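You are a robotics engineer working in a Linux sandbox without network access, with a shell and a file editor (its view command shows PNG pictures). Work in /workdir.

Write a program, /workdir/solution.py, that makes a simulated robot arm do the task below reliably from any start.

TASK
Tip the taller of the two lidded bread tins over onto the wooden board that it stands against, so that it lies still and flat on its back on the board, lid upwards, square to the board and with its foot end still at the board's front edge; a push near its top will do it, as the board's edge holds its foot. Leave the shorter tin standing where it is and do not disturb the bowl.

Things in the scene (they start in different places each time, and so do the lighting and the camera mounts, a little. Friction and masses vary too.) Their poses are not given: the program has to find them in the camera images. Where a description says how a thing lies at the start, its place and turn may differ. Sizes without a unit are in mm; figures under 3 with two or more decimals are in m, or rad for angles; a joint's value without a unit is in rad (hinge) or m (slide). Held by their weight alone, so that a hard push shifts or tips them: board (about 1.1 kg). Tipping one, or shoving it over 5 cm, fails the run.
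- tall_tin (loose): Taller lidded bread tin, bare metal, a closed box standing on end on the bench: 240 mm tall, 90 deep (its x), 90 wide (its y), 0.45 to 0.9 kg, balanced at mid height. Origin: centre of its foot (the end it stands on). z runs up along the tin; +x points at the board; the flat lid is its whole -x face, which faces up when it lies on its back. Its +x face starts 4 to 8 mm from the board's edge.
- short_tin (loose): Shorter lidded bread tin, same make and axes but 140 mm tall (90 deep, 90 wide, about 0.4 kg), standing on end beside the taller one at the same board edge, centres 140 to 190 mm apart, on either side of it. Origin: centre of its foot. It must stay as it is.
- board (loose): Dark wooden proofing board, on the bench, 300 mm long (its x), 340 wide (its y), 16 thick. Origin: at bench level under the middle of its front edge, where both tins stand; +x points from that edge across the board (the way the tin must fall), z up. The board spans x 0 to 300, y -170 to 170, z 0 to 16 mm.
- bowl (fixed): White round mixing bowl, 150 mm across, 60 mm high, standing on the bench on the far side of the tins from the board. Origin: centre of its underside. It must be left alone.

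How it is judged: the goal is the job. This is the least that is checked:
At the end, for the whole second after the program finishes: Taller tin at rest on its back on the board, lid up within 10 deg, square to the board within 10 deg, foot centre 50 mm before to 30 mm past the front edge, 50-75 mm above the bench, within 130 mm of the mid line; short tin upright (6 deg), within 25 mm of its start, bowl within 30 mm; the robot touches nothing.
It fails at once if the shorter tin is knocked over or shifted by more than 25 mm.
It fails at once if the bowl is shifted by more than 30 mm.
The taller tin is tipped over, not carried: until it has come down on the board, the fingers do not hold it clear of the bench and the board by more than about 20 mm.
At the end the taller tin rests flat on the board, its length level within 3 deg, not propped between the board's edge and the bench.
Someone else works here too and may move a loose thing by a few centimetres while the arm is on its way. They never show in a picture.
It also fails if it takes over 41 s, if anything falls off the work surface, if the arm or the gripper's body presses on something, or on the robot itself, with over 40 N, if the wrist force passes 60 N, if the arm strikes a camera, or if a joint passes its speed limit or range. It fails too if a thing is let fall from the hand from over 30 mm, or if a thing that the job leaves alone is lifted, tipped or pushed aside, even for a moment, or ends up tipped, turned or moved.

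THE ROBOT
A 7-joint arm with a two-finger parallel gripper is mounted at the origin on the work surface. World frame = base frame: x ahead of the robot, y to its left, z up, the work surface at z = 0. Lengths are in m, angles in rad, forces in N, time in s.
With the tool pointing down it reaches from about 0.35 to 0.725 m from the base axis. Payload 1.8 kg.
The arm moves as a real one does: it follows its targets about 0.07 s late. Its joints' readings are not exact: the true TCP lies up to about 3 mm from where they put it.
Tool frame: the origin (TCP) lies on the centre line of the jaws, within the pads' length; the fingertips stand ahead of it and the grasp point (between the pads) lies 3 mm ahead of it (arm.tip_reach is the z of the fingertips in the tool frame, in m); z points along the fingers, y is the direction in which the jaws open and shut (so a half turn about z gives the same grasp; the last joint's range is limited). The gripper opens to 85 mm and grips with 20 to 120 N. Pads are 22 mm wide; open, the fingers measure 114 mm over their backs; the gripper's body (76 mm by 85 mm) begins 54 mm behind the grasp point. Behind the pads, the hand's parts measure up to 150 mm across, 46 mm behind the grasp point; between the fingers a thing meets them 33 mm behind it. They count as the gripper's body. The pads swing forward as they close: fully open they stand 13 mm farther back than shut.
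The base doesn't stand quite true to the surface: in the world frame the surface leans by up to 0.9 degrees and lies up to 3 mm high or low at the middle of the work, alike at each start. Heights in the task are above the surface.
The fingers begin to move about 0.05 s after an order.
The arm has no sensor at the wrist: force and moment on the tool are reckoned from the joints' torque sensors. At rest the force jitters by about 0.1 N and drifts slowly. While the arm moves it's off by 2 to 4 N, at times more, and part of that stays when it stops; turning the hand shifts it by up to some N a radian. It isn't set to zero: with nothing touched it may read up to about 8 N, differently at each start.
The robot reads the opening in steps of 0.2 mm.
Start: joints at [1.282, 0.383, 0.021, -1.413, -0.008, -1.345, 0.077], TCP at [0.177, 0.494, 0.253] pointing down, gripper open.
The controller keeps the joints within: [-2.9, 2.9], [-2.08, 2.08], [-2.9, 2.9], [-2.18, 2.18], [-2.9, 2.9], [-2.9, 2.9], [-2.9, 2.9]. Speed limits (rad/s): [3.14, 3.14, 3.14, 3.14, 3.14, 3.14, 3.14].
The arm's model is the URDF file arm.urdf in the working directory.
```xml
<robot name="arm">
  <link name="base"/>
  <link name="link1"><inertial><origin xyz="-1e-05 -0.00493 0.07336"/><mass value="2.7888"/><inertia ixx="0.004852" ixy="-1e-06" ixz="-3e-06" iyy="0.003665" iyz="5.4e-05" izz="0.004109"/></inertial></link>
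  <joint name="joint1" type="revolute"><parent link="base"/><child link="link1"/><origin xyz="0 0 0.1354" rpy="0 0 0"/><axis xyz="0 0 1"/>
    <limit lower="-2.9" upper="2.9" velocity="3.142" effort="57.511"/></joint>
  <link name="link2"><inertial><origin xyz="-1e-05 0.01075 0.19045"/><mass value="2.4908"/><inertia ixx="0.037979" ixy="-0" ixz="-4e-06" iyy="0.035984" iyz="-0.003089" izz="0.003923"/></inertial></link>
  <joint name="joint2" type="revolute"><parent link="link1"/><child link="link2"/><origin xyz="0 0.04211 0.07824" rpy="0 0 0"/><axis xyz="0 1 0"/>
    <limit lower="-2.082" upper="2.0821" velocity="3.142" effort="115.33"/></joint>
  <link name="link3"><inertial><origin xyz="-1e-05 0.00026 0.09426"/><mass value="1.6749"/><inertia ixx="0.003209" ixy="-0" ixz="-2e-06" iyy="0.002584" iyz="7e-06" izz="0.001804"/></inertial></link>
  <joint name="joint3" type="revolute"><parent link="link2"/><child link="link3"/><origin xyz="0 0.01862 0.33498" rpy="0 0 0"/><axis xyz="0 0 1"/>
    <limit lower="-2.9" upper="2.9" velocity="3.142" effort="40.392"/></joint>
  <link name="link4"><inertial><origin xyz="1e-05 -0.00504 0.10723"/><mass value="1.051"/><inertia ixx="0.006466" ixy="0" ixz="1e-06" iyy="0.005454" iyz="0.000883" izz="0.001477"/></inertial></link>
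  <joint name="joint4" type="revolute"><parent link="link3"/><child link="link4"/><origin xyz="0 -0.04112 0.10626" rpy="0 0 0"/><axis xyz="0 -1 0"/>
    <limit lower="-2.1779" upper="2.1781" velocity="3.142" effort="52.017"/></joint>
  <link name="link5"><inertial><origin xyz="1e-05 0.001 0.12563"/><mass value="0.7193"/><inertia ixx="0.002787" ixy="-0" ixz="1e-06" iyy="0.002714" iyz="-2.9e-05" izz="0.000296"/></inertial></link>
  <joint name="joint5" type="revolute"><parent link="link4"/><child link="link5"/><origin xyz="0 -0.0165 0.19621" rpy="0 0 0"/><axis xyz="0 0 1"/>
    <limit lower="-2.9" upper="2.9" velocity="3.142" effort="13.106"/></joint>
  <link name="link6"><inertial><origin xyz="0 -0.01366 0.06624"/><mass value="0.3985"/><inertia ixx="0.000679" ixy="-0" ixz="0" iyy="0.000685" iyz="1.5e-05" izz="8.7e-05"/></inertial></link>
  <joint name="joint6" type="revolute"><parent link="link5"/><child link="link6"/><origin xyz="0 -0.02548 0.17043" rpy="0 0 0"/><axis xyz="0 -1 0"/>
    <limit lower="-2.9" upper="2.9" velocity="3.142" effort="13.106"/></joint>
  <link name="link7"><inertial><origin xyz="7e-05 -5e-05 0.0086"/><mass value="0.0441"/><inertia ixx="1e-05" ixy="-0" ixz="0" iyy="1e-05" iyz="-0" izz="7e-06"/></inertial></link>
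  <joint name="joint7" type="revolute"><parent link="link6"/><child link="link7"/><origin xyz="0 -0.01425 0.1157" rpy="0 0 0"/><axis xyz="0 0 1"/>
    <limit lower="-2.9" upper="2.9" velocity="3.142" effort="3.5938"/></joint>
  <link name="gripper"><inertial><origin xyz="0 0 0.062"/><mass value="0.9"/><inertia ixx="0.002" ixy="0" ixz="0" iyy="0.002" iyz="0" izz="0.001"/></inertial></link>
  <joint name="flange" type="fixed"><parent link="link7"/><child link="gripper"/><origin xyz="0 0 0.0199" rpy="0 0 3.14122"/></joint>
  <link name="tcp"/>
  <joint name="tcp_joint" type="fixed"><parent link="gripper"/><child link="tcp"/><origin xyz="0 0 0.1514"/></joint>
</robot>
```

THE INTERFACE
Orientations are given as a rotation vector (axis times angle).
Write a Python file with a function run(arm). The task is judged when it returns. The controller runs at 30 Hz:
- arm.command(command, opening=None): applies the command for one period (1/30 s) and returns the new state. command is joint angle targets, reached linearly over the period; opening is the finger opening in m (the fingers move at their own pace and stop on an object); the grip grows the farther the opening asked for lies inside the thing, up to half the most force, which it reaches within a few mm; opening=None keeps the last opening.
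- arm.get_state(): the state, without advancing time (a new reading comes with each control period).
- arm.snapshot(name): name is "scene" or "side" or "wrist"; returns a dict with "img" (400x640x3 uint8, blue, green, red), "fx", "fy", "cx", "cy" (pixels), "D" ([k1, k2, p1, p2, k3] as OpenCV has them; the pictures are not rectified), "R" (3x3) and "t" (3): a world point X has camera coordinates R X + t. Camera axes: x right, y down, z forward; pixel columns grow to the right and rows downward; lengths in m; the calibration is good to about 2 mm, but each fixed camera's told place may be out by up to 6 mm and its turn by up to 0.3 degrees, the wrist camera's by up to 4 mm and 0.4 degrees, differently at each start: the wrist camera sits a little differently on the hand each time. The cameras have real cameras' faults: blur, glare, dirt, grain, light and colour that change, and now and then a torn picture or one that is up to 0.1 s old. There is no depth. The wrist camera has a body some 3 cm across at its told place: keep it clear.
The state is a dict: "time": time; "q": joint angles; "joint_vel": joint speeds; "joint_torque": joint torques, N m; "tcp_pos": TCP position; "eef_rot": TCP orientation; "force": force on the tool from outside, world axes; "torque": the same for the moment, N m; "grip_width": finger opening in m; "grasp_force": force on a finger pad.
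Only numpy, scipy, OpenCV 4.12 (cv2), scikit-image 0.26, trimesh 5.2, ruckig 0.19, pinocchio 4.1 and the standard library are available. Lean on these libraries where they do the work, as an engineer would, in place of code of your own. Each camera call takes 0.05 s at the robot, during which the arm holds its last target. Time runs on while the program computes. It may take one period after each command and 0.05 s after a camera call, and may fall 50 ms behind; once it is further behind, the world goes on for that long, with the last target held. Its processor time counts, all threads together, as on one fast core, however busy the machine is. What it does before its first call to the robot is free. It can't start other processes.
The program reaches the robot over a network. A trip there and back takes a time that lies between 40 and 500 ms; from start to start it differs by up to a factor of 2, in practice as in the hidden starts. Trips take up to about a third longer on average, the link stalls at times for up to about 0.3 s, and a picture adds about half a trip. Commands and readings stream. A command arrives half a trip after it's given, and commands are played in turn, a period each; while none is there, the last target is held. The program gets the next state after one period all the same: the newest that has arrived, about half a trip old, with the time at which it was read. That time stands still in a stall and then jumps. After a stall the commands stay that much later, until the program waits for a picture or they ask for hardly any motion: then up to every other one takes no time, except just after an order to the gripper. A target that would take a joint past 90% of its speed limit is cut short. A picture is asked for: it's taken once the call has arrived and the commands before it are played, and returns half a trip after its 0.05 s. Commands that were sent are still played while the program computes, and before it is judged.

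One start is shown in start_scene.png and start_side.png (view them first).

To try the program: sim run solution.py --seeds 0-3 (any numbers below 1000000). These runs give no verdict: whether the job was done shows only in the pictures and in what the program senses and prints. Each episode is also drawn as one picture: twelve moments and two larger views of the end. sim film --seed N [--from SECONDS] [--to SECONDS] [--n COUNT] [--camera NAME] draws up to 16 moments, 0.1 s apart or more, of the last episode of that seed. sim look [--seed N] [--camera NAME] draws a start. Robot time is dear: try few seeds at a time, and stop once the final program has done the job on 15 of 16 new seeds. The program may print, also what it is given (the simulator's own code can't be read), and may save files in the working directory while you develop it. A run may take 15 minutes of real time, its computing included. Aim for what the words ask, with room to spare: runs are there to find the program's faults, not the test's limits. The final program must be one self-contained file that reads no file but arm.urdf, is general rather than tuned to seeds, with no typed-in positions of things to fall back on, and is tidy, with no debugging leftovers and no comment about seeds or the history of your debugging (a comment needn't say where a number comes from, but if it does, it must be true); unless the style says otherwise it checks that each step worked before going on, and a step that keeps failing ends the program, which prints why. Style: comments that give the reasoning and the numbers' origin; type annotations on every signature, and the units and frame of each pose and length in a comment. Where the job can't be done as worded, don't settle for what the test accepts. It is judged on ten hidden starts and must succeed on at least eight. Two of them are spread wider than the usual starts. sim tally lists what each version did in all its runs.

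View /workdir/start_scene.png

View /workdir/start_side.png

```bash
cd /workdir; ls -la; sim --help; sim run --help; sim look --help; nproc; python3 --version
```

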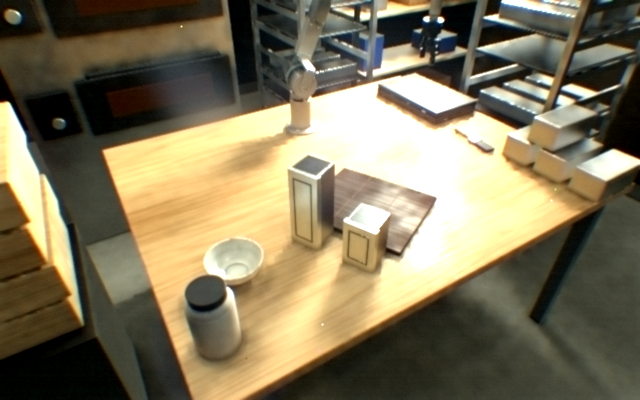

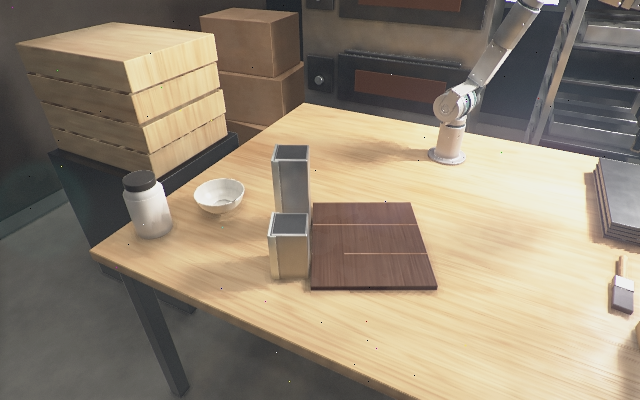

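```text
total 664
drwxr-xr-x  3 agent agent   4096 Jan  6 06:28 .
drwxr-xr-x 23 root  root    4096 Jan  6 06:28 ..
-rw-r--r--  1 agent agent   3451 Jan  1  1970 arm.urdf
drwxr-xr-x  2 agent agent   4096 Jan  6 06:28 pics
-rw-r--r--  1 agent agent 333043 Jan  1  1970 start_scene.png
-rw-r--r--  1 agent agent 327070 Jan  1  1970 start_side.png
usage: sim [-h] {run,look,film,tally} ...

positional arguments:
  {run,look,film,tally}

options:
  -h, --help            show this help message and exit
usage: sim run [-h] [--seeds SEEDS] [--film] program

positional arguments:
  program

options:
  -h, --help     show this help message and exit
  --seeds SEEDS
  --film
usage: sim look [-h] [--seed SEED] [--camera CAMERA]

options:
  -h, --help       show this help message and exit
  --seed SEED
  --camera CAMERA
4
Python 3.13.15
```

```bash
cd /workdir; ls pics; for s in 0 1 2 3 4 5 6 7; do sim look --seed $s; done; sim look --seed 0 --camera wrist; ls pics; sim tally
```

```text
picture: /workdir/pics/look_1.png
picture: /workdir/pics/look_2.png
picture: /workdir/pics/look_3.png
picture: /workdir/pics/look_4.png
picture: /workdir/pics/look_5.png
picture: /workdir/pics/look_6.png
picture: /workdir/pics/look_7.png
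picture: /workdir/pics/look_8.png
picture: /workdir/pics/look_9.png
look_1.png
look_2.png
look_3.png
look_4.png
look_5.png
look_6.png
look_7.png
look_8.png
look_9.png
no runs yet
```

```bash
cd /workdir; python3 -c "
import cv2,numpy as np
ims=[cv2.imread(f'pics/look_{i}.png') for i in range(1,10)]
print([i.shape for i in ims])
cv2.imwrite('m.png',np.vstack([np.hstack(ims[i:i+3]) for i in (0,3,6)]))
"
```

View /workdir/m.png

```text
[(400, 640, 3), (400, 640, 3), (400, 640, 3), (400, 640, 3), (400, 640, 3), (400, 640, 3), (400, 640, 3), (400, 640, 3), (400, 640, 3)]
```

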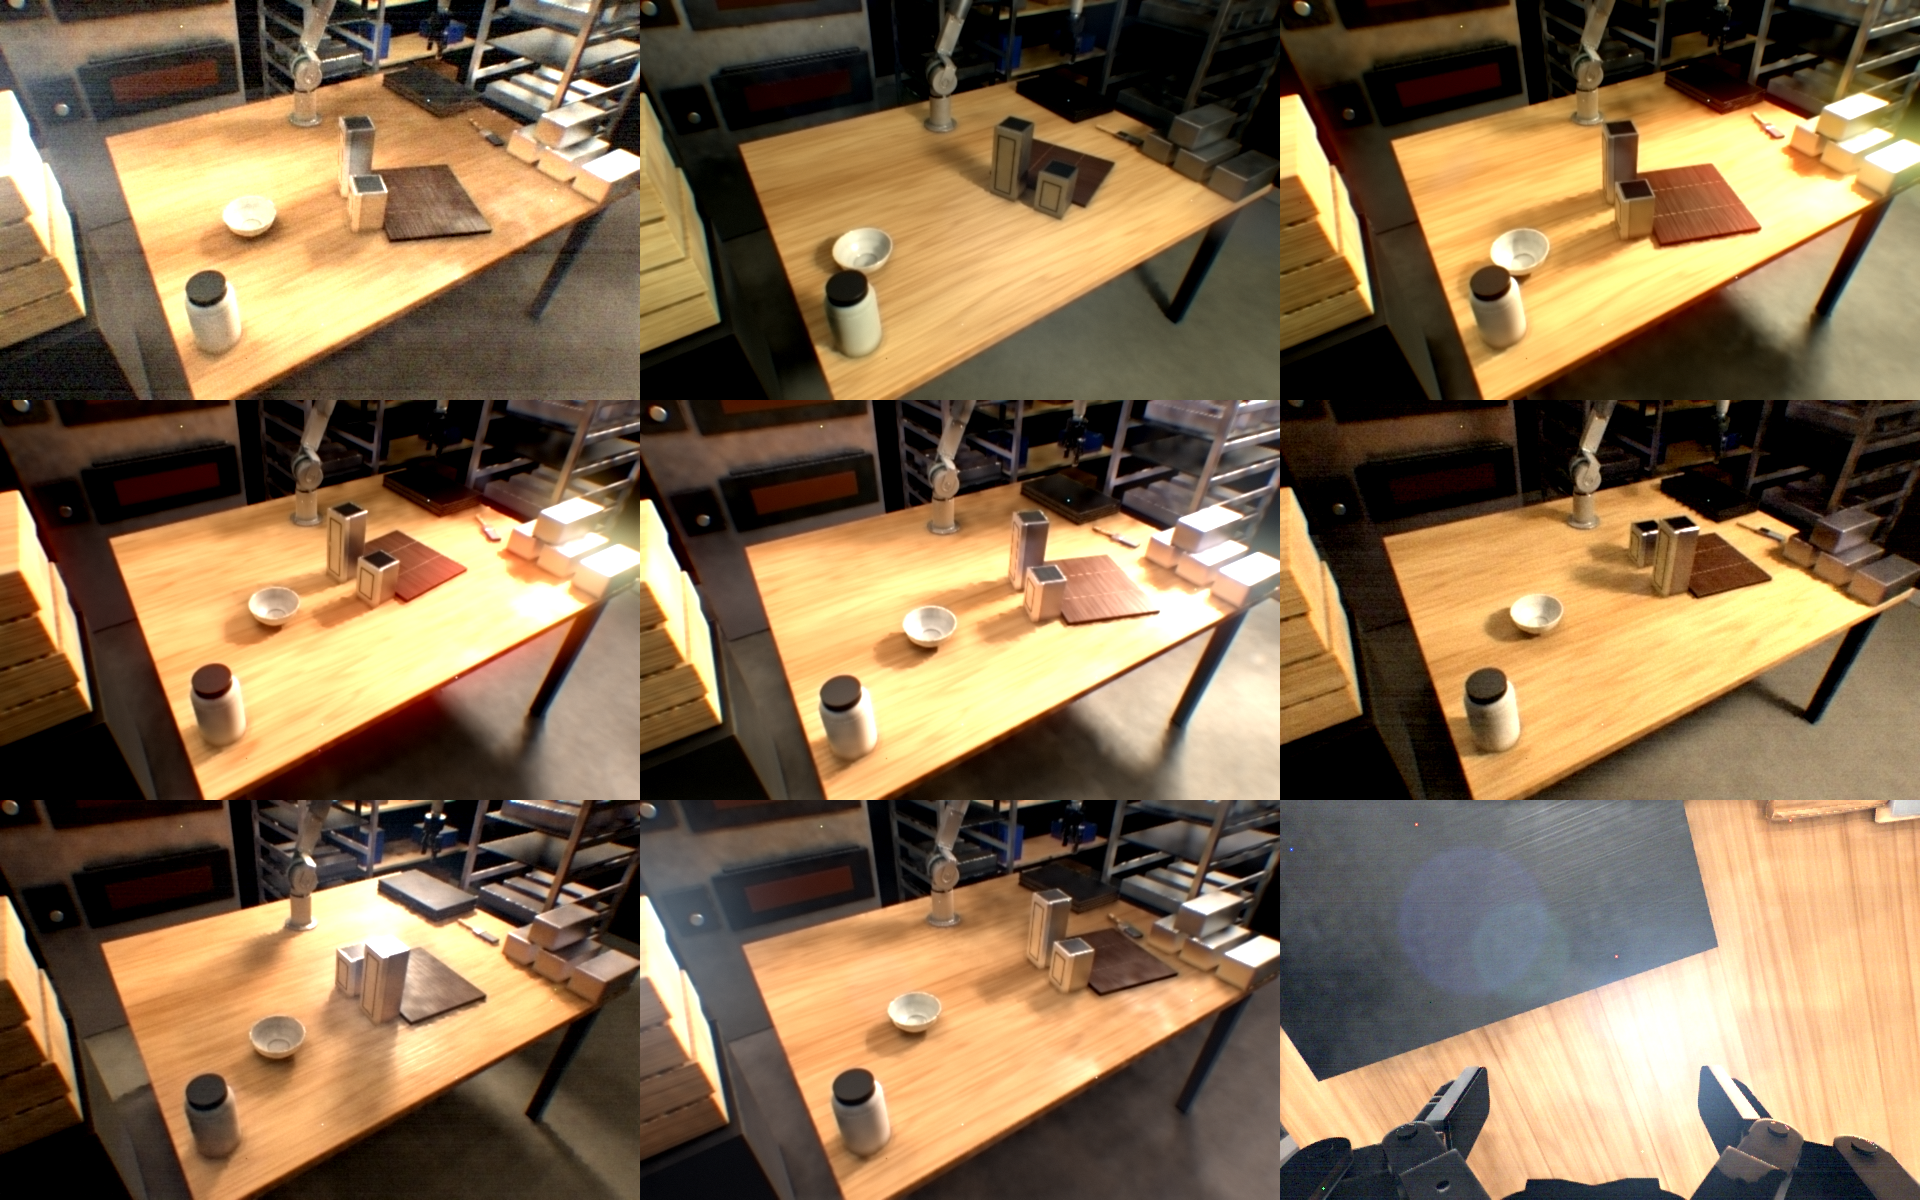

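```bash
cd /workdir; mkdir -p dev data; cat > dev/probe.py <<'E'
import numpy as np, pinocchio as pin, pickle, time, os
from scipy.spatial.transform import Rotation as Rot
m=pin.buildModelFromUrdf('arm.urdf'); d=m.createData(); f=m.getFrameId('tcp')
def fk(q):
    pin.framesForwardKinematics(m,d,q); return d.oMf[f].translation.copy(), d.oMf[f].rotation.copy()
def ik(p,R,q):
    q=q.copy()
    for i in range(200):
        a,b=fk(q); e=np.r_[p-a,pin.log3(R@b.T)]
        J=pin.computeFrameJacobian(m,d,q,f,pin.LOCAL_WORLD_ALIGNED)
        dq=J.T@np.linalg.solve(J@J.T+1e-4*np.eye(6),e); q+=dq*min(1,.2/max(abs(dq).max(),1e-9))
    return q
def run(arm):
    s=arm.get_state(); q=np.array(s['q']); print(s, arm.tip_reach)
    out=[]
    def snap(names):
        for n in names:
            t=arm.get_state()['time']; c=arm.snapshot(n); c['name']=n; c['state']=arm.get_state(); out.append(c); print(n,t,c['state']['time'])
    snap(['scene','side','wrist'])
    p,R=fk(q)
    c=out[-1]; print('cam in tool',R.T@(-c['R'].T@c['t']-p), R.T@c['R'].T, R)
    def go(q1,T):
        nonlocal q
        n=int(T*30)
        for i in range(1,n+1):
            u=i/n; u=u**3*(10-15*u+6*u*u); arm.command(q+(q1-q)*u)
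        q=q1
        for i in range(8): arm.command(q)
    go(ik(np.array([.2,.45,.42]),R,q),1.2)
    R1=Rot.from_euler('z',-1.2).as_matrix()@R
    go(ik(np.array([.5,0,.42]),R1,q),2); print(q); snap(['wrist','scene','side'])
    pickle.dump(out,open(f'data/p{int(time.time()*10)}.pkl','wb'))
    for c in out[:3]: print({k:v for k,v in c.items() if k not in('img','state')}, -c['R'].T@c['t'])
E
sim run dev/probe.py --seeds 0; ls data
```

```text
seed 0: ran (7.01 s)
  peaks (forces smoothed over 0.04 s; joint_speed as a share of its limit): {'wrist_N': 1.84, 'joint_speed': 0.26}
  printed:
    {'time': 0.0, 'q': array([ 1.28220084,  0.38913273,  0.02592747, -1.41737364,  0.00388384,
           -1.34219708,  0.07649167]), 'joint_vel': array([-0.00185663, -0.00100079, -0.00192225,  0.00061241, -0.01281425,
            0.01317793,  0.00022391]), 'joint_torque': array([ 5.58458028e-01, -1.88588030e+01, -2.18182718e-01,  7.50967519e+00,
           -1.79206136e-02, -5.63819822e-01, -4.46424459e-02]), 'tcp_pos': array([0.17149948, 0.49567823, 0.24824182]), 'eef_rot': array([-2.5616975 , -1.80802929,  0.02205878]), 'force': array([ 1.62525732,  1.53134878, -2.46342896]), 'torque': array([ 0.18881385, -0.38197508, -0.11414569]), 'grasp_force': 0.0, 'grip_width': 0.085374} 0.022
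    scene 0.0 0.225
    side 0.225 0.55
    wrist 0.55 0.8917
    cam in tool [ 0.07361132  0.00445259 -0.12257407] [[-4.19130705e-03 -9.58597196e-01 -2.84734701e-01]
     [ 9.99991154e-01 -3.91720374e-03 -1.53212604e-03]
     [ 3.53327894e-04 -2.84738603e-01  9.58605134e-01]] [[ 0.33491961  0.94212775 -0.01497212]
     [ 0.94221259 -0.33500041 -0.00318631]
     [-0.00801757 -0.01303977 -0.99988283]]
    [ 0.33512211  0.43539658 -0.49667414 -0.95179799  0.22019384 -1.80610037
     -0.10043918]
    wrist 4.6167 4.975
    scene 4.975 5.3167
    side 5.3167 5.625
    {'fx': 407.77777777777777, 'fy': 407.77777777777777, 'cx': 314.9444444444444, 'cy': 199.94444444444446, 'D': array([0.0083, 0.    , 0.    , 0.    , 0.    ]), 'R': array([[ 0.50032422,  0.8657809 ,  0.00995531],
           [ 0.54312207, -0.30486764, -0.78235167],
           [-0.67431008,  0.39683644, -0.62275738]]), 't': array([-0.04425927, -0.32918298,  1.7196427 ]), 'name': 'scene'} [ 1.36050294 -0.74445529  0.81382394]
    {'fx': 384.2166666666667, 'fy': 384.0944444444445, 'cx': 321.66666666666663, 'cy': 199.23888888888888, 'D': array([ 7.630e-03, -4.988e-02, -9.000e-05, -4.700e-04,  3.309e-02]), 'R': array([[-0.45402222,  0.89079199,  0.01880015],
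           [ 0.51054037,  0.27739109, -0.81388127],
           [-0.73021391, -0.35992195, -0.58072699]]), 't': array([ 0.47255997, -0.16625058,  1.44927054]), 'name': 'side'} [1.35770787 0.14678806 0.69743808]
    {'fx': 351.7777777777778, 'fy': 351.7777777777778, 'cx': 317.05555555555554, 'cy': 199.61111111111111, 'D': array([0.043, 0.   , 0.   , 0.   , 0.   ]), 'R': array([[ 0.94071037, -0.33894768, -0.01335933],
           [-0.32048037, -0.90098282,  0.29244194],
           [-0.11115905, -0.27082177, -0.95618996]]), 't': array([0.00589328, 0.46464295, 0.52913716]), 'name': 'wrist'} [0.20218346 0.56393469 0.37015328]
seed 0 drawn, picture: /workdir/pics/film_1_0.png
1 run
p17992170043.pkl
```

```bash
cd /workdir; python3 -c "
import cv2,numpy as np,pickle,glob
o=pickle.load(open(glob.glob('data/*.pkl')[0],'rb'))
cv2.imwrite('m.png',np.vstack([np.hstack([cv2.resize(c['img'],None,fx=1.5,fy=1.5) for c in o[i:i+2]]) for i in (0,2,4)]))
"
```

View /workdir/m.png

View /workdir/pics/film_1_0.png

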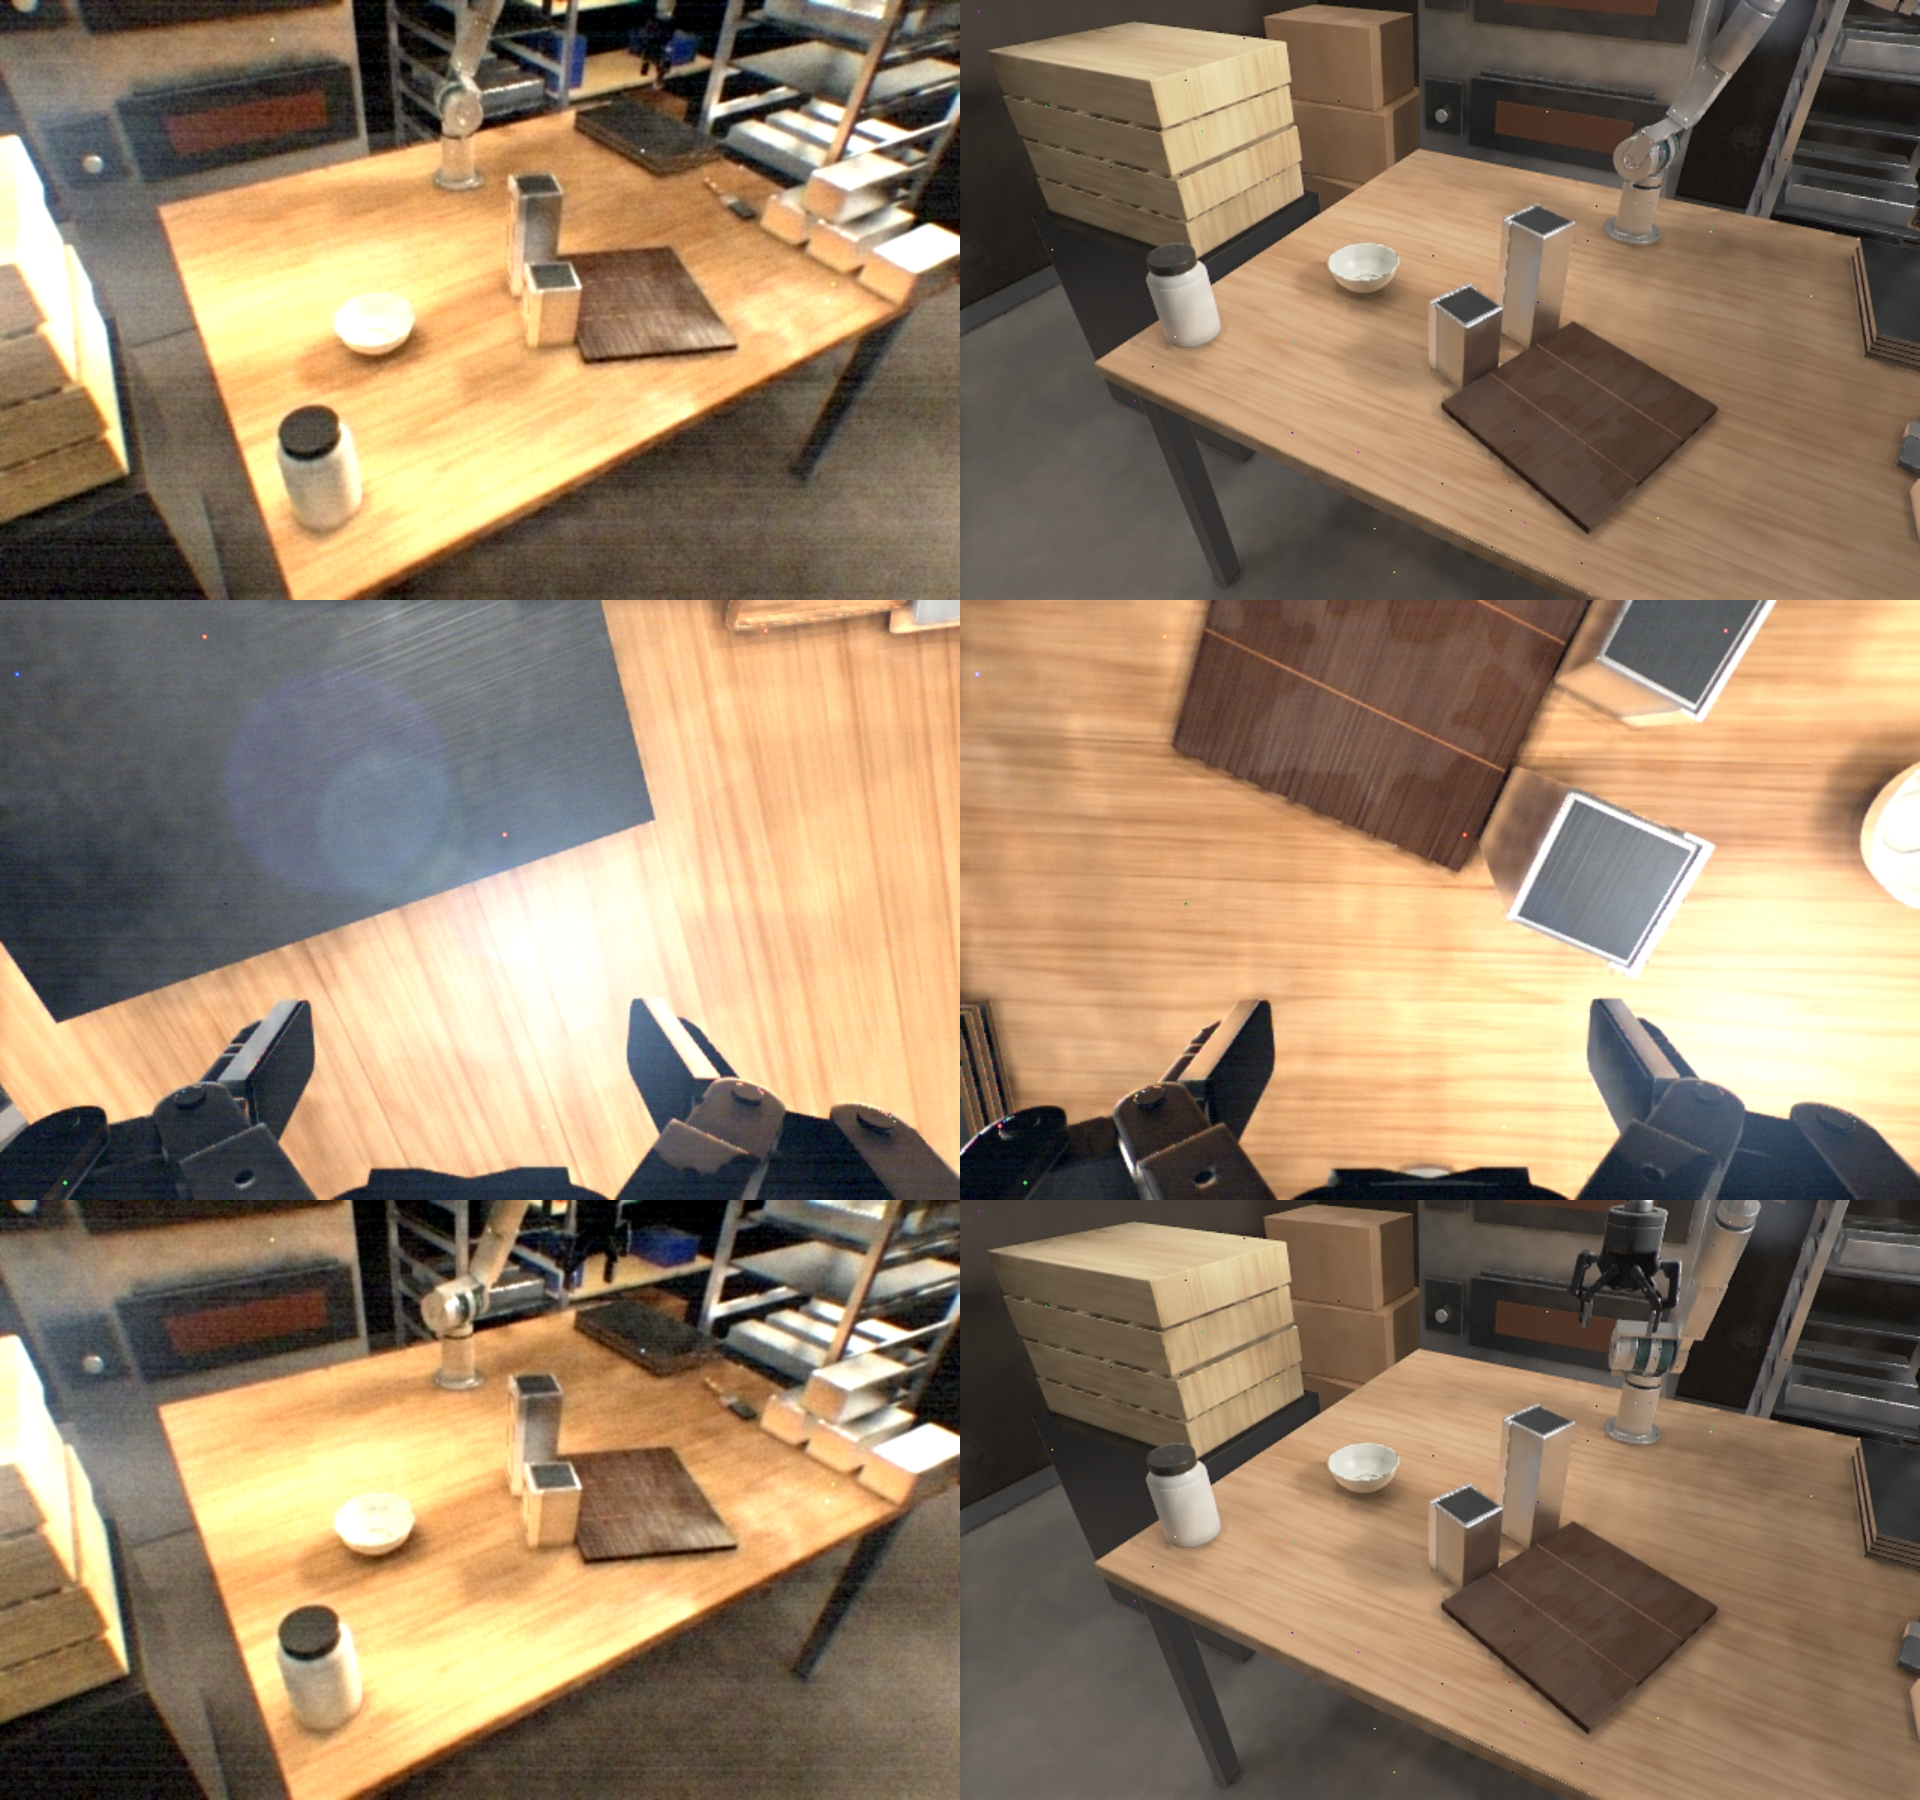

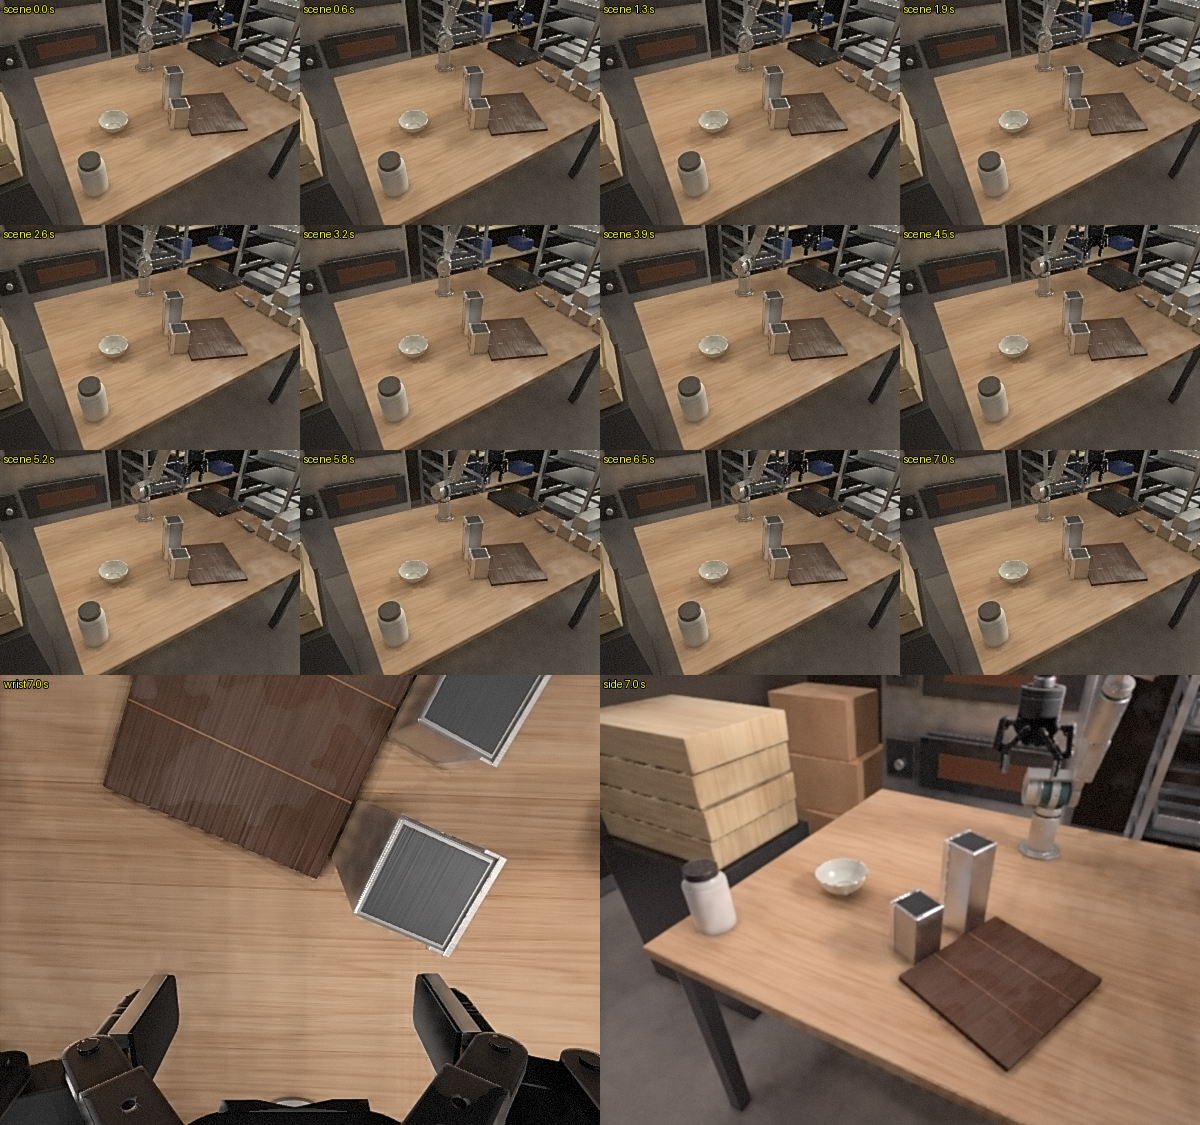

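```bash
cd /workdir; cat > dev/still.py <<'E'
import pickle,time
def run(arm):
    out=[]
    for n in ['scene','side']:
        c=arm.snapshot(n); c['name']=n; out.append(c)
    print(arm.get_state()['time'])
    pickle.dump(out,open(f'data/s{int(time.time()*1000)}.pkl','wb'))
E
sim run dev/still.py --seeds 1-9 | grep -v -e peaks -e drawn -e printed | tr '\n' ' '; ls data
cat > dev/rect.py <<'E'
import cv2,numpy as np,pickle,glob
def proj(c,X):
    P=X@c['R'].T+c['t']; x=P[...,0]/P[...,2]; y=P[...,1]/P[...,2]; k1,k2,p1,p2,k3=c['D']; r=x*x+y*y; f=1+r*(k1+r*(k2+r*k3))
    return np.stack([c['fx']*(x*f+2*p1*x*y+p2*(r+2*x*x))+c['cx'],c['fy']*(y*f+p1*(r+2*y*y)+2*p2*x*y)+c['cy']],-1).astype('f')
def rect(c,z,x0,x1,y0,y1,s):
    X,Y=np.meshgrid(np.arange(x0,x1,s),np.arange(y0,y1,s),indexing='ij')
    return cv2.remap(c['img'],proj(c,np.stack([X,Y,X*0+z],-1)),None,cv2.INTER_CUBIC)
if __name__=='__main__':
    fs=sorted(glob.glob('data/*.pkl')); T=[]
    for f in fs:
        o=pickle.load(open(f,'rb'))
        T.append(np.hstack([rect(c,.016,.1,1,-.6,.6,.0025) for c in o[:2]]))
    cv2.imwrite('m.png',np.vstack([np.hstack(T[i:i+2]) for i in range(0,10,2)]))
    o=pickle.load(open(fs[0],'rb'))
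    cv2.imwrite('m2.png',np.hstack([rect(c,.24,.42,.58,-.15,.01,.00025) for c in (o[3],o[0],o[1])]))
E
python3 dev/rect.py
```

View /workdir/m.png

View /workdir/m2.png

```text
seed 1: ran (1.74 s)     0.3917 seed 2: ran (1.77 s)     0.4 seed 3: ran (1.75 s)     0.4 seed 4: ran (1.76 s)     0.4 seed 5: ran (1.9 s)     0.5333 seed 6: ran (1.95 s)     0.5583 seed 7: ran (1.82 s)     0.45 seed 8: ran (2.05 s)     0.6417 seed 9: ran (1.94 s)     0.55 9 run p17992170043.pkl
s1799217077470.pkl
s1799217077510.pkl
s1799217077514.pkl
s1799217077555.pkl
s1799217080626.pkl
s1799217080636.pkl
s1799217080798.pkl
s1799217081348.pkl
s1799217083684.pkl
```

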